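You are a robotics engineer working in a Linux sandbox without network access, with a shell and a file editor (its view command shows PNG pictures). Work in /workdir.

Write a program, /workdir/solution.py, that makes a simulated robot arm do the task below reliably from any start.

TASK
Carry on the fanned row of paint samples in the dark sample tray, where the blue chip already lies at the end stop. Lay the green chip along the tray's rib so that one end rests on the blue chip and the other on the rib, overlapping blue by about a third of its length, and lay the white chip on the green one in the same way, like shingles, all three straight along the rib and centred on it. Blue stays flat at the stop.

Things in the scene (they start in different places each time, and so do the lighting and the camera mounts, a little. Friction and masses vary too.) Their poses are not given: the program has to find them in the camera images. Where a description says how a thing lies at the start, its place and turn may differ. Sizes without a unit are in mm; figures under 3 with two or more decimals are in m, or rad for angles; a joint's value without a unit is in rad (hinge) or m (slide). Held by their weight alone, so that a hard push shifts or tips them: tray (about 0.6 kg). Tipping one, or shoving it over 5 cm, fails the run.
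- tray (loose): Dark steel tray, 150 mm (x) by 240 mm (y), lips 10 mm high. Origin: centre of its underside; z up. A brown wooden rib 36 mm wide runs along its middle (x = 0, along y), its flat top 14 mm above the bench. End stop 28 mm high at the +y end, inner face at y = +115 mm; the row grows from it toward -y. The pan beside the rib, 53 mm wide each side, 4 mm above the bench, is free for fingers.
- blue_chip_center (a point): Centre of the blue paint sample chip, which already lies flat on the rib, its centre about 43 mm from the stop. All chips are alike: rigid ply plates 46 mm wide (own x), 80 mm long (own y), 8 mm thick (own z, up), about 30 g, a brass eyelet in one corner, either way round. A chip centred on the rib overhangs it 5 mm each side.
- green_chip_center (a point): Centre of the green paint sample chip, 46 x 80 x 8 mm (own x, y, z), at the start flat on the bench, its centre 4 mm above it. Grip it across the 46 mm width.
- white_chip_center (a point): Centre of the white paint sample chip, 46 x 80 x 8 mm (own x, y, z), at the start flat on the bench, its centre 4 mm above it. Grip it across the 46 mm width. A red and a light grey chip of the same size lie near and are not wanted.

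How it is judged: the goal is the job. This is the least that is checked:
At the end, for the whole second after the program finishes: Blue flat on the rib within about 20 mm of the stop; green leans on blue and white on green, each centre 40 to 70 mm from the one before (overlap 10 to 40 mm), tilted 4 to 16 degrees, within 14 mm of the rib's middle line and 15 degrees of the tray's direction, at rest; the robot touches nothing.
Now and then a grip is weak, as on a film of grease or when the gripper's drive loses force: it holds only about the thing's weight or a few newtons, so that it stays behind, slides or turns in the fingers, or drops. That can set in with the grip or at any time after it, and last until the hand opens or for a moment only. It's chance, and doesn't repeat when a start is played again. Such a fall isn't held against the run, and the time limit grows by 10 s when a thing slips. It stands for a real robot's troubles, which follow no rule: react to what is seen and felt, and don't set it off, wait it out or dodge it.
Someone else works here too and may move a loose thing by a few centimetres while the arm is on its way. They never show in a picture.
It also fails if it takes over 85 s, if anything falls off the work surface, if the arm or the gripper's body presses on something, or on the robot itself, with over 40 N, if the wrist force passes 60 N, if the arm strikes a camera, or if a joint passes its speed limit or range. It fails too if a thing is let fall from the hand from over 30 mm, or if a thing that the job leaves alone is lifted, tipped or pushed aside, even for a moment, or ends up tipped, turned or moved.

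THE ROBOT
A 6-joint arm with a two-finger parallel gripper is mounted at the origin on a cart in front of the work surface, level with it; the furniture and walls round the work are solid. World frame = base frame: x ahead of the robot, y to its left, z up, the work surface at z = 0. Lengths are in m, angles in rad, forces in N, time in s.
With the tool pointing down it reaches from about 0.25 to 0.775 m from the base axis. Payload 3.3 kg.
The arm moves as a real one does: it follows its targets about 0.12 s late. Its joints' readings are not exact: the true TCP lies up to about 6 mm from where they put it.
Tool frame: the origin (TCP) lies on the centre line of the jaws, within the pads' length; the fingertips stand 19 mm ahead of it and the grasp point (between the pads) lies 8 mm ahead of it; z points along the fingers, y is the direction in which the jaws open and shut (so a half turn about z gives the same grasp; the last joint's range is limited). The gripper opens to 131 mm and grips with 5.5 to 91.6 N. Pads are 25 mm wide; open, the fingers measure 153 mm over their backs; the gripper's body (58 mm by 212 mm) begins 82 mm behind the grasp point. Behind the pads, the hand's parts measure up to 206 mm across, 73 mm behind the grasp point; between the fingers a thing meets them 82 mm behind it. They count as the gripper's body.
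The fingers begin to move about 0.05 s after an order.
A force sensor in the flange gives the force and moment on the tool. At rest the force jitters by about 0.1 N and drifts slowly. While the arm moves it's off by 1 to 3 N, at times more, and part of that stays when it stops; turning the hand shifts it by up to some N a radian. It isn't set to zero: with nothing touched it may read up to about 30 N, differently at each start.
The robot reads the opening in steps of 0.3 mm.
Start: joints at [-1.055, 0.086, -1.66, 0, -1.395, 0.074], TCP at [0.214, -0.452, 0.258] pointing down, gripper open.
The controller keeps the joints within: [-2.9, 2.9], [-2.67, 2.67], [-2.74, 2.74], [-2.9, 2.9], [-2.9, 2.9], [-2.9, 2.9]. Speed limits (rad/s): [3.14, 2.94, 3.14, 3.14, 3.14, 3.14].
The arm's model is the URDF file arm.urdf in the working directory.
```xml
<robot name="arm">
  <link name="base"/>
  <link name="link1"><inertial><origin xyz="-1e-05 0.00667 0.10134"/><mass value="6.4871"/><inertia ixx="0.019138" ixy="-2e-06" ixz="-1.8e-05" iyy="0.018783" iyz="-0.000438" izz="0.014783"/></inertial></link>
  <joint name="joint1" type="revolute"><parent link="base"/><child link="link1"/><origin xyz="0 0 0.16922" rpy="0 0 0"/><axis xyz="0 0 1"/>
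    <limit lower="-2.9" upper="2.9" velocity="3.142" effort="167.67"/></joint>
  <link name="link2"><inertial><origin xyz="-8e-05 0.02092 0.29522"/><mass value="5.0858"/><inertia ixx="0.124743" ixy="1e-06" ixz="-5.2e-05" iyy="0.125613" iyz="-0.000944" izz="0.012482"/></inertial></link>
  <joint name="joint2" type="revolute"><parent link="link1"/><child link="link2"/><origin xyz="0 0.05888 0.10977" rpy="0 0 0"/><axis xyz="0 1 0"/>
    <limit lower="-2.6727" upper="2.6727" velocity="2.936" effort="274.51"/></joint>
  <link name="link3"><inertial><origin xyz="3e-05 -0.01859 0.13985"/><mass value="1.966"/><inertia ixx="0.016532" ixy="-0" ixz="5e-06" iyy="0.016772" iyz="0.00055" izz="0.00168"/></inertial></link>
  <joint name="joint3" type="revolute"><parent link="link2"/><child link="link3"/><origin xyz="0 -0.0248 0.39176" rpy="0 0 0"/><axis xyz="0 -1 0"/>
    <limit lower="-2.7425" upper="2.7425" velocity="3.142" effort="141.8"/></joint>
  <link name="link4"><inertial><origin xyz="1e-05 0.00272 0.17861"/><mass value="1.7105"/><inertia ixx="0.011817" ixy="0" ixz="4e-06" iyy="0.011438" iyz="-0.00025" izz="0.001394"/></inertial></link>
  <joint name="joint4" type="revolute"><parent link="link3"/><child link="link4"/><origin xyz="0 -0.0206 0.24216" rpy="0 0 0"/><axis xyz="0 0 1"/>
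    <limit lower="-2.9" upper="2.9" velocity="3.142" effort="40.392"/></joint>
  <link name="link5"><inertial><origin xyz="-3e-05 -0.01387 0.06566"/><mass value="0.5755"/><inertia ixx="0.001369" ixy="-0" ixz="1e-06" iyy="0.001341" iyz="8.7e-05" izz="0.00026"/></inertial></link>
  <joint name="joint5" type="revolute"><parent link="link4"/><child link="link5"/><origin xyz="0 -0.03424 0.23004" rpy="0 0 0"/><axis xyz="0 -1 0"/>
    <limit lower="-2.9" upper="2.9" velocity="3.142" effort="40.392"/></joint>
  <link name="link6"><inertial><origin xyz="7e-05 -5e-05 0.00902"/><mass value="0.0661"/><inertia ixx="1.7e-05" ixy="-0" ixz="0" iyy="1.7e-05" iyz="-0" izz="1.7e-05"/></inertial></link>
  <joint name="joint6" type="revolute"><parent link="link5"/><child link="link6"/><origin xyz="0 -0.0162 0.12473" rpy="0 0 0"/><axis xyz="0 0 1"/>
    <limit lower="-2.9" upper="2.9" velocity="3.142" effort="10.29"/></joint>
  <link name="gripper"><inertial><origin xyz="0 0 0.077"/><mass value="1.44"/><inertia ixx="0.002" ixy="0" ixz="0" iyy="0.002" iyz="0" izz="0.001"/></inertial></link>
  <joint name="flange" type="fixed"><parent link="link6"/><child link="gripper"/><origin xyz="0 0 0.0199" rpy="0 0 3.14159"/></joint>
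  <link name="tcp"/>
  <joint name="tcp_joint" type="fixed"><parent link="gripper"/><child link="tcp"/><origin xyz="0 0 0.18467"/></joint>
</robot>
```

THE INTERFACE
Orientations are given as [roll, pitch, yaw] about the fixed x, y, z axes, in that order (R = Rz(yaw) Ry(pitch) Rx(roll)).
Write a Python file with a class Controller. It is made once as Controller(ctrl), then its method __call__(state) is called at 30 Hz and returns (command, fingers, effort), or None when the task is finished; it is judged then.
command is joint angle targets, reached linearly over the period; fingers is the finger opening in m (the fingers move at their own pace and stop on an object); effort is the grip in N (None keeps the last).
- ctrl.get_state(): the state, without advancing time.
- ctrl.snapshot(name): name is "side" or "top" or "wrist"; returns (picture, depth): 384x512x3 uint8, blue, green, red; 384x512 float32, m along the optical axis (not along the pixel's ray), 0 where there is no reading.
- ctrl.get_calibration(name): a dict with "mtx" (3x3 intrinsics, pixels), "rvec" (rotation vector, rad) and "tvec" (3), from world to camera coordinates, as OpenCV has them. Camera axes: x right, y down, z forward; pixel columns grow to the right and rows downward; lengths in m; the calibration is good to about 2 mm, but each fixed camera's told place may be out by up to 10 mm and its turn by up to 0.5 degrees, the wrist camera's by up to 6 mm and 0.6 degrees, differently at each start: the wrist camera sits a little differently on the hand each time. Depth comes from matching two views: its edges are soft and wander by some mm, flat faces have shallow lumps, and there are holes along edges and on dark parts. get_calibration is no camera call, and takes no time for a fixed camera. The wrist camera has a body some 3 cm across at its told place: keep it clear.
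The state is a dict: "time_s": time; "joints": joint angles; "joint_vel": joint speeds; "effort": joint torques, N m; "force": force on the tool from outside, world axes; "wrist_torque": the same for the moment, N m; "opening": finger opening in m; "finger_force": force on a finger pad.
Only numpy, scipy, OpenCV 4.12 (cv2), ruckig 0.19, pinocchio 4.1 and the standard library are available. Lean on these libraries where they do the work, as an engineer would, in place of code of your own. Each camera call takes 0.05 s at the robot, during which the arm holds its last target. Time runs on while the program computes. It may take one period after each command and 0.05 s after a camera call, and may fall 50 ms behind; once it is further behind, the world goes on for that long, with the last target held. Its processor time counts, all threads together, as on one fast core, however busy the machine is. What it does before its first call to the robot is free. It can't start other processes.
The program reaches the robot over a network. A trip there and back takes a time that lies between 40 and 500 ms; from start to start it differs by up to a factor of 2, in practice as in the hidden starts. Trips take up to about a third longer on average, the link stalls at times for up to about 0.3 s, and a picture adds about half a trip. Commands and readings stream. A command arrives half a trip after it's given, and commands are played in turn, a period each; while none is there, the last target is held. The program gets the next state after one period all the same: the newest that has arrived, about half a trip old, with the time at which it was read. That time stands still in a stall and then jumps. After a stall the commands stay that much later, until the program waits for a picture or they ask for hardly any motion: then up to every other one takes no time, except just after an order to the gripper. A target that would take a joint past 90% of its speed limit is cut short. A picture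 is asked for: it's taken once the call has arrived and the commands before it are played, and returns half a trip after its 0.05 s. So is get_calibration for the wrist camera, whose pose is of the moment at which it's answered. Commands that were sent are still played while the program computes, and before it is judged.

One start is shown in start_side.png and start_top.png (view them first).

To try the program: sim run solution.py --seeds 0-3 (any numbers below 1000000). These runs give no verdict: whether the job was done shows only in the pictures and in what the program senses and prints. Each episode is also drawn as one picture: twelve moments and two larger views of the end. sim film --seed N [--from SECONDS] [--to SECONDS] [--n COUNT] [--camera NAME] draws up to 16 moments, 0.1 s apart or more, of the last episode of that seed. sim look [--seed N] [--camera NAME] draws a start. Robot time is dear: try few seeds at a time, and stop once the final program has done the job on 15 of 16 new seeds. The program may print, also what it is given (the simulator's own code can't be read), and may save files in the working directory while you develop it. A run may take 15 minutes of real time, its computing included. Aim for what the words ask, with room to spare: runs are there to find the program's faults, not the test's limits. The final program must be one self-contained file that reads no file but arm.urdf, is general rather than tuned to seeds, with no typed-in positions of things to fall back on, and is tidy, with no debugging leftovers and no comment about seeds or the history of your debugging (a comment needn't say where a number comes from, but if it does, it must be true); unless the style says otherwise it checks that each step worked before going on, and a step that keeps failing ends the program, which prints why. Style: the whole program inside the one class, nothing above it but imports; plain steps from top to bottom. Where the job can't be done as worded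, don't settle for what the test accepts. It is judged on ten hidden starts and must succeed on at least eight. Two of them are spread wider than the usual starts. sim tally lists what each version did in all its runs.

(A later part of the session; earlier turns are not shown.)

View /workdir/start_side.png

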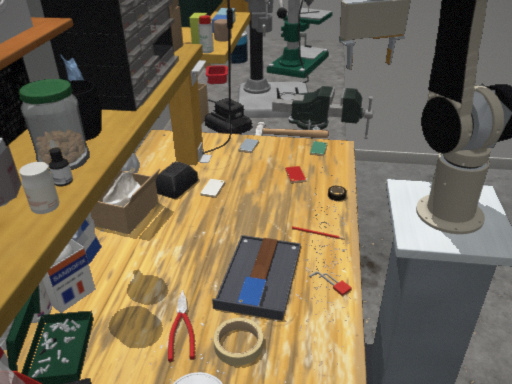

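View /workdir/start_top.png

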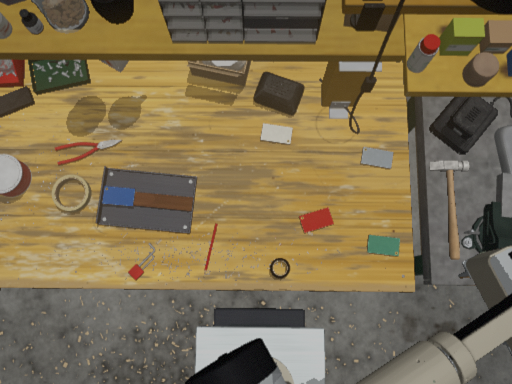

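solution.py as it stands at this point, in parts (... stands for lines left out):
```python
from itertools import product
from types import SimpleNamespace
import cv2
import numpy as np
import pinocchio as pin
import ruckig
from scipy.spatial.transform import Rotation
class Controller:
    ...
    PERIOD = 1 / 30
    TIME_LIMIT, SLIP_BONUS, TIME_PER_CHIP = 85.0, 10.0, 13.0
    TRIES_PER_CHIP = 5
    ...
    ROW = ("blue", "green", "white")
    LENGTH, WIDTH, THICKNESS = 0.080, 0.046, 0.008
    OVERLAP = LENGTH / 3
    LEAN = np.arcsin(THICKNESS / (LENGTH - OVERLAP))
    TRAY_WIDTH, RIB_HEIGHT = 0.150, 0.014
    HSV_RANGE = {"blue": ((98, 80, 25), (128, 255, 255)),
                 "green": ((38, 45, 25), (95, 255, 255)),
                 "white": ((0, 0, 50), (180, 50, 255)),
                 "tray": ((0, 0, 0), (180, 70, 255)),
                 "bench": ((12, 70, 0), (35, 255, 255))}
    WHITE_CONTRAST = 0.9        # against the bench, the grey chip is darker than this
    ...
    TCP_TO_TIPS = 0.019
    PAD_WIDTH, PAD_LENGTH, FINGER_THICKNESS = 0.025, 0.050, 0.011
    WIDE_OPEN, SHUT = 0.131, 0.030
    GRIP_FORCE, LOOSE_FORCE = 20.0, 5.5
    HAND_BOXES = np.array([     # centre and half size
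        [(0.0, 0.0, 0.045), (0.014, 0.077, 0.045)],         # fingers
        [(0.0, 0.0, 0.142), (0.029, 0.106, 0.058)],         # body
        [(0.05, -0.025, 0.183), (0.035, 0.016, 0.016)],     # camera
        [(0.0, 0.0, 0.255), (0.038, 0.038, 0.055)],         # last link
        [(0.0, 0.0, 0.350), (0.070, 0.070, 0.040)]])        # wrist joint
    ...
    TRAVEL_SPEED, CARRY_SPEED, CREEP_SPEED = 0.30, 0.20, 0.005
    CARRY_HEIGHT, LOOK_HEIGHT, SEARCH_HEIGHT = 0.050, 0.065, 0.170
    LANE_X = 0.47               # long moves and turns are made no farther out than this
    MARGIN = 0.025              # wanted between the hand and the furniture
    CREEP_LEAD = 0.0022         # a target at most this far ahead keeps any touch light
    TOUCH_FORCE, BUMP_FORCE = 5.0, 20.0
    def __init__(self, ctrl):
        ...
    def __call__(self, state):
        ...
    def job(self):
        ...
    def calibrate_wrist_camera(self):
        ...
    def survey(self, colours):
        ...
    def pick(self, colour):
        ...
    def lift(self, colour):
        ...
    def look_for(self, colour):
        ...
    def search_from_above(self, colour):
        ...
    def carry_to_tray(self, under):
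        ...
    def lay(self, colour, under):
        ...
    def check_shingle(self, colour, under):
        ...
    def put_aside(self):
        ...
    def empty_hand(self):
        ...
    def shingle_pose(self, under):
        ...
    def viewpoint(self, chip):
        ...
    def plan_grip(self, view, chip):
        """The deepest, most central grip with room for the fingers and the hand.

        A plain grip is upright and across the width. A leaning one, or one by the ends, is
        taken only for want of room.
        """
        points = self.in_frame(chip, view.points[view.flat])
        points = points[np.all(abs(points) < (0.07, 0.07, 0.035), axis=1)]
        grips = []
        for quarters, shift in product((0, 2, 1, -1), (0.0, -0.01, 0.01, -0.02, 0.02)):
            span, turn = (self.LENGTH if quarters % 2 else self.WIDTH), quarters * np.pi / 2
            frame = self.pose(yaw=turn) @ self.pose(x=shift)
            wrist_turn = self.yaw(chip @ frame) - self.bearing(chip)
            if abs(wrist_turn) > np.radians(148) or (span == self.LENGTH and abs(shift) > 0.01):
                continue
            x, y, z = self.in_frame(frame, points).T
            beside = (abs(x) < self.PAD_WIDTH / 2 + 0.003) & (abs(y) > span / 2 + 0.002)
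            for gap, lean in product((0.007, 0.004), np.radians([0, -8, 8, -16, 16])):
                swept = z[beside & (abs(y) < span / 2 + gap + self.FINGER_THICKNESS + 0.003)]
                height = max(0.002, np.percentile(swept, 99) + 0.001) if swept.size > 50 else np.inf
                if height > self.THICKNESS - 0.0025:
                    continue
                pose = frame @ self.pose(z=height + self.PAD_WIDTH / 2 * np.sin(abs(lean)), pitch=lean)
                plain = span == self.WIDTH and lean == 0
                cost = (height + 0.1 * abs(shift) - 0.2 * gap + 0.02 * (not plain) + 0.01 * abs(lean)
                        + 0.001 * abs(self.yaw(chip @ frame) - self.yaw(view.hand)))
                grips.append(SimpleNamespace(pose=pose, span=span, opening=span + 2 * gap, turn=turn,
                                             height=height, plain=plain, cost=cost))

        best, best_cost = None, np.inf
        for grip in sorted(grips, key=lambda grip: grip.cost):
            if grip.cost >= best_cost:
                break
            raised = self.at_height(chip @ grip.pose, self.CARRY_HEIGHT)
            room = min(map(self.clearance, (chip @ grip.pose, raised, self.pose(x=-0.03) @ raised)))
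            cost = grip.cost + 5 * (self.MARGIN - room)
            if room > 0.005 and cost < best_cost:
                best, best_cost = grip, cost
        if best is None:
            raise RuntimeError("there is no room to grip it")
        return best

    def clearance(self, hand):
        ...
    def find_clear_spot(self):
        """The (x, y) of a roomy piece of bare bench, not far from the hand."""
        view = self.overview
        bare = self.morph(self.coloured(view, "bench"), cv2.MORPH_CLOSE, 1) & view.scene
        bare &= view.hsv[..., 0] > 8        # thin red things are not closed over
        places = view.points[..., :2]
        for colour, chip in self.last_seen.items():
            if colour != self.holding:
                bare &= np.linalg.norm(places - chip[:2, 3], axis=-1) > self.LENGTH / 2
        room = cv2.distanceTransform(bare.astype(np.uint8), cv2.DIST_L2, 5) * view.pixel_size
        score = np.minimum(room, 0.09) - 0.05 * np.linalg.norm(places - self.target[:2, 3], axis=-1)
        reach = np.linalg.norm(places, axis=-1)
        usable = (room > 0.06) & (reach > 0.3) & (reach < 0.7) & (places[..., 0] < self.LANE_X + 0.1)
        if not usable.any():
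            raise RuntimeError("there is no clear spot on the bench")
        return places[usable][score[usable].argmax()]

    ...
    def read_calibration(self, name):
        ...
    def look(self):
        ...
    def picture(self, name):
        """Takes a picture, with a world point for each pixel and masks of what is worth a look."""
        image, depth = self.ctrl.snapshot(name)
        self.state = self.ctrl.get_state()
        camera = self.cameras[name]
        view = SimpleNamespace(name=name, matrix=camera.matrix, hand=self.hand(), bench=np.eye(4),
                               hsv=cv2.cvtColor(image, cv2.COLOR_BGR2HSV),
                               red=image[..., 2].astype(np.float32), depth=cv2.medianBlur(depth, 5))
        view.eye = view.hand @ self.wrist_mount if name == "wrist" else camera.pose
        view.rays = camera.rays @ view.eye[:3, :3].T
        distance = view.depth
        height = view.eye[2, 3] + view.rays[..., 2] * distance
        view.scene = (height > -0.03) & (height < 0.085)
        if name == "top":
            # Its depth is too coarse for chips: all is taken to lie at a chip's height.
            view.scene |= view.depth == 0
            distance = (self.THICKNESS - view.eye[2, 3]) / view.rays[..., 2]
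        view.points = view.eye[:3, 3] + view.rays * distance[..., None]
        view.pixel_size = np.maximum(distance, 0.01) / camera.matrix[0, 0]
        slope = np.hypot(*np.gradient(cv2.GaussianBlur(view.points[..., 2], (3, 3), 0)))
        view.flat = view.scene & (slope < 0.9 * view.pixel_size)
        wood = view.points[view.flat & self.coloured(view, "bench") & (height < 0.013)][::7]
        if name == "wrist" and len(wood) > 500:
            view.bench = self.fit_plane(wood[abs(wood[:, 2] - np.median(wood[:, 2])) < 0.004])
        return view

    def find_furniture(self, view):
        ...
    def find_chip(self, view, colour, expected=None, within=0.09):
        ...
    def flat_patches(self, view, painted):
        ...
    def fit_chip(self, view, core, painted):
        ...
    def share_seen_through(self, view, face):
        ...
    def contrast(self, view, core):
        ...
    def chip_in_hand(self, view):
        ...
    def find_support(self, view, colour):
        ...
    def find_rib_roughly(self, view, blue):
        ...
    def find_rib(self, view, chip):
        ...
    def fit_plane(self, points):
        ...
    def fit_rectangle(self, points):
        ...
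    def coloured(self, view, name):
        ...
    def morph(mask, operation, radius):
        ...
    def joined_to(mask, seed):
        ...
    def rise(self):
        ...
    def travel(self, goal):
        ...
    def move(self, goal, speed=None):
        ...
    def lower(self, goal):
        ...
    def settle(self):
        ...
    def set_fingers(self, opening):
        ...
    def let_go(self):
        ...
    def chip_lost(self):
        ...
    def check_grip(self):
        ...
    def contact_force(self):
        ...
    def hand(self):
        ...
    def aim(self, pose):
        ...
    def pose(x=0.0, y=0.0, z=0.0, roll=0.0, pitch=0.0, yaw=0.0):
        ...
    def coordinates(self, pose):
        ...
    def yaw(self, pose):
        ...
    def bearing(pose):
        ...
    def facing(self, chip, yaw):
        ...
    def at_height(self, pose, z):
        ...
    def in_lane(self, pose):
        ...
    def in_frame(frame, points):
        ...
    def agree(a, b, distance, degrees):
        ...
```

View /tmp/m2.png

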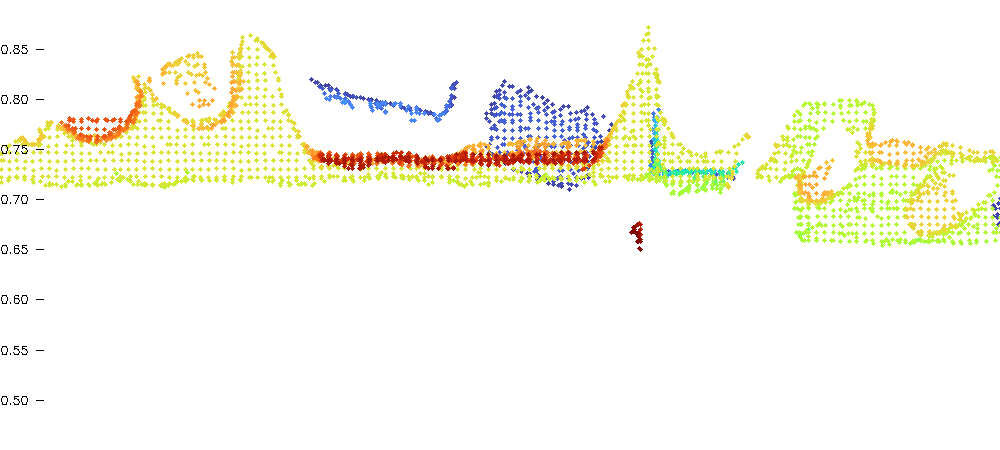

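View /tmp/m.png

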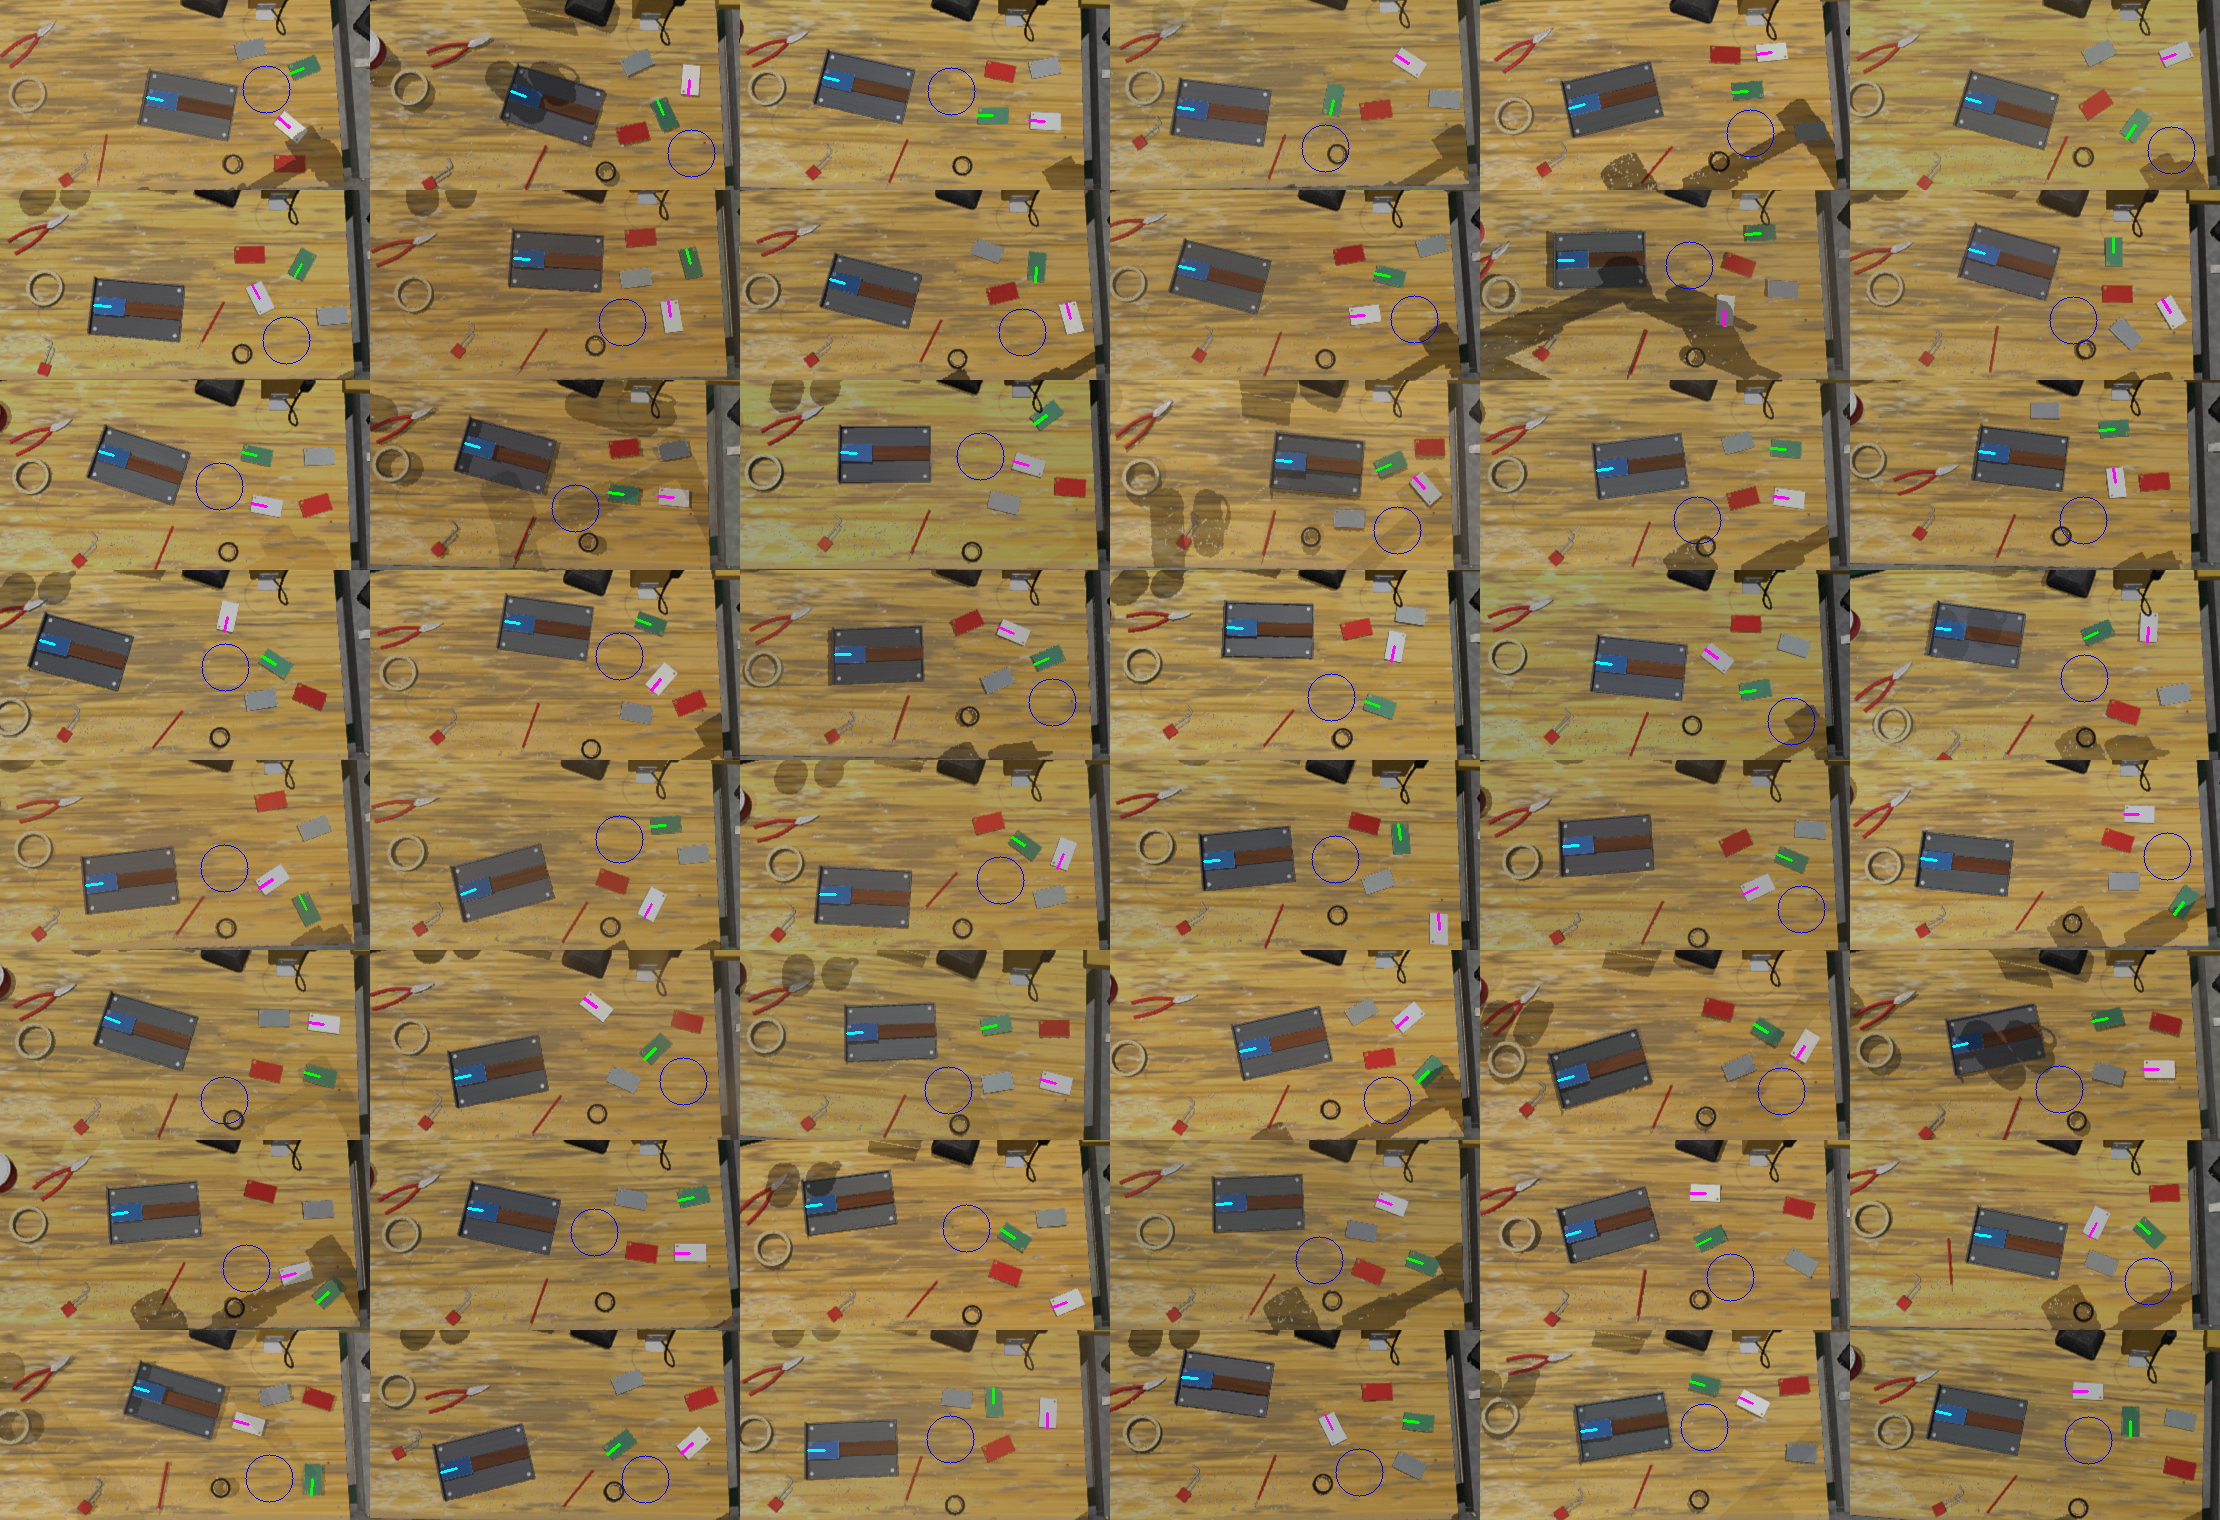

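```bash
cd /workdir; python3 - <<'E'
s=open('/workdir/solution.py').read()
s=s.replace("""        bare = self.morph(self.coloured(view, "bench"), cv2.MORPH_CLOSE, 1) & view.scene
        bare &= view.hsv[..., 0] > 8        # thin red things are not closed over
""","""        wood = self.morph(self.coloured(view, "bench"), cv2.MORPH_CLOSE, 1) & view.scene
        hue, _, value = np.moveaxis(view.hsv, -1, 0)
        red_or_black = (hue < 9) | (value < 0.35 * np.median(value[wood]))
        raised = view.height > np.median(view.height[wood]) + 0.009
        bare = wood & ~red_or_black & ~raised
""")
s=s.replace("""        height = view.eye[2, 3] + view.rays[..., 2] * distance
        view.scene = (height > -0.03) & (height < 0.085)""","""        view.height = view.eye[2, 3] + view.rays[..., 2] * distance
        view.scene = (view.height > -0.03) & (view.height < 0.085)""").replace('"bench") & (height < 0.013)','"bench") & (view.height < 0.013)')
s=s.replace("[0, -8, 8, -16, 16]","[0, -8, 8, -16, 16, -24, 24]")
open('/workdir/solution.py','w').write(s)
E
python3 a6.py | tail -4; cat solution.py wrap.txt > dev.py; sim run dev.py --seeds 20; sim run dev.py --seeds 4
```

View /tmp/m.png

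```text
0.6 -0.33 ['wide hy0 l-8 r25 back25/25 0.09s', 'ends hy-45 l-16 r25 back40/25 0.12s', 'ends hy0 l-8 r25 back40/25 0.07s', 'wide hy-45 l-16 r25 back40/25 0.17s']
0.66 -0.2 ['wide hy0 l-16 r25 back70/25 0.11s', 'ends hy-45 l-24 r25 back70/25 0.34s', 'ends hy0 l-16 r25 back70/25 0.14s', 'wide hy-45 l-16 r25 back70/25 0.22s']
0.66 -0.28 ['wide hy0 l-24 r25 back100/25 0.28s', 'wide hy-135 l24 r8 back100/25 0.45s', 'ends hy0 l-24 r25 back100/25 0.46s', 'wide hy-45 l-24 r14 back100/25 0.32s']
0.63 0 ['plain hy0 l-0 r25 back25/25 0.07s', 'wide hy45 l-8 r25 back18/25 0.12s', 'ends hy0 l-8 r25 back40/25 0.11s', 'ends hy45 l-8 r25 back40/25 0.13s']
seed 20: stopped at 85.00 s: out of time (85.0 s, 0.98 s of it while the program computed)
  peaks (forces smoothed over 0.04 s; joint_speed as a share of its limit): {'wrist_N': 4.2, 'joint_speed': 0.59}; upsets: ['green_chip was moved 26 mm at 2.7 s']
  printed:
      0.6 mount [ 0.4  1.4 -2. ]
      1.0 pick green [628.9 -243.7 0.0 0.0 -0.0 91.4]
      4.4  seen [608.4 -221.2 4.0 -0.1 -0.2 91.5] grip [-0.0 10.0 7.1 0.0 -24.0 -90.0] 0.094 room 0.025
      9.9  lowered True [-0.1 0.2 0.0 0.0 0.0 0.0] F 0.8
    The green chip is hemmed in, so it goes to a clear spot first.
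     16.5  lowered True [0.0 0.0 0.1 0.0 0.0 0.0] F 0.5
     21.4  seen [567.8 -54.6 3.6 -0.3 0.2 90.9] grip [0.0 0.0 2.0 0.0 -0.0 0.0] 0.06 room 0.025
     26.5  lowered True [-0.0 -0.1 1.2 -0.0 0.0 -0.0] F 0.4
     28.4  held [-0.0 0.3 -2.0 0.0 0.1 0.2] 20.0
     32.3  held [-0.1 0.6 -2.0 0.1 0.0 -0.1] 20.0
     34.0  held [-0.0 0.6 -2.0 0.0 0.1 -0.1] 20.0
     35.9  lowered True [0.2 -0.1 1.4 -0.0 -0.0 0.0] F 0.5
     38.0 RESULT green [-39.2 -0.0 20.1 0.0 -8.6 0.0] blue [14.0 0.4 14.0 -0.1 0.1 0.8] spacing 53.2 rib [564.7 249.7 3.7 -0.1 0.1 90.7] t1.07 t0.77 t1.25
    38.0 s, green chip: it is not seen on the rib.
     38.0 pick green [565.1 210.6 23.8 -0.1 -8.6 90.7]
     55.3  seen [564.7 210.0 23.8 -0.1 -8.6 90.7] grip [0.0 0.0 2.0 0.0 -0.0 0.0] 0.06 room 0.025
     59.7  lowered True [-0.0 0.0 0.8 0.0 0.0 0.0] F 0.8
     61.4  held [-0.4 0.4 -1.9 0.0 0.1 0.5] 20.0
     62.6  held [-0.6 0.5 -1.9 0.0 0.0 -0.1] 20.0
     64.4  held [-0.6 0.5 -1.9 -0.1 0.1 0.1] 20.0
     66.1  lowered True [0.1 -0.0 0.8 -0.0 0.0 -0.0] F 0.5
     68.4 RESULT green [-40.2 -0.0 20.1 0.0 -8.6 0.0] blue [13.0 0.9 14.0 -0.1 0.2 0.3] spacing 53.2 rib [564.8 251.0 3.7 -0.1 0.0 90.6]
    68.4 s, green chip: it is not seen on the rib.
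     68.4 pick green [565.2 210.9 23.8 -0.1 -8.6 90.6]
seed 20 drawn, picture: /workdir/pics/film_6_20.png
1 run
seed 4: ran (56.54 s, 0.82 s of it while the program computed)
  peaks (forces smoothed over 0.04 s; joint_speed as a share of its limit): {'wrist_N': 2.44, 'joint_speed': 0.64}
  printed:
      0.5 mount [-0.7  1.   4.8]
      0.8 pick green [628.2 -279.7 0.0 0.0 -0.0 48.1]
      3.9  seen [642.7 -288.5 4.4 -0.2 -0.2 48.2] grip [-20.0 0.0 7.1 0.0 24.0 180.0] 0.06 room 0.021
     11.4  lowered True [-0.5 -0.0 1.2 -0.0 -0.0 0.0] F 0.3
    The green chip is hemmed in, so it goes to a clear spot first.
     17.8  lowered False [-1.9 0.3 5.4 0.0 0.0 0.1] F 7.0
     20.4  seen [320.5 -239.4 1.7 -0.1 0.1 74.0] grip [0.0 0.0 2.0 0.0 -0.0 0.0] 0.06 room 0.025
     24.8  lowered True [-0.0 0.0 0.1 0.0 0.0 0.0] F 0.5
     26.5  held [-0.3 0.4 -2.0 0.1 0.0 -0.1] 20.0
     29.8  held [0.0 0.1 -2.1 0.0 -0.0 1.3] 20.0
     31.3  held [0.2 -0.0 -2.1 0.0 0.0 1.5] 20.0
     33.0  lowered True [0.0 0.0 0.2 0.0 0.0 -0.0] F 0.4
     35.1 RESULT green [-20.7 0.7 20.0 0.4 -8.8 -2.1] blue [33.0 0.0 14.1 -0.0 0.2 -1.2] spacing 53.7 rib [553.6 103.9 3.3 -0.2 -0.2 75.6] t1.02 t0.83
     35.1 pick white [528.6 -226.1 0.0 0.0 -0.0 156.4]
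     38.7  seen [541.4 -233.4 3.0 -0.3 0.3 156.3] grip [0.0 0.0 2.0 0.0 -0.0 180.0] 0.06 room 0.025
     43.6  lowered True [-0.0 -0.0 0.2 0.0 0.0 -0.0] F 0.1
     45.4  held [0.1 0.6 -2.2 -0.0 -0.0 -0.1] 20.0
     49.6  held [0.1 0.2 -2.2 -0.0 0.1 0.1] 20.0
     51.2  held [0.1 0.3 -2.2 -0.0 0.1 0.5] 20.0
     53.0  lowered True [-0.0 0.1 0.0 0.0 0.0 -0.0] F 0.6
     55.0 RESULT white [-46.8 0.2 20.0 -0.1 -8.6 0.6] green [7.5 0.6 20.2 -0.1 -8.5 -0.3] spacing 54.3 rib [546.2 77.4 2.9 -0.2 -0.1 75.4] w1.09 w1.07 w1.17 w1.84 w1.96 w2.26
    The row is laid.
    data/run_16758_97.pkl
seed 4 drawn, picture: /workdir/pics/film_7_4.png
1 run
```

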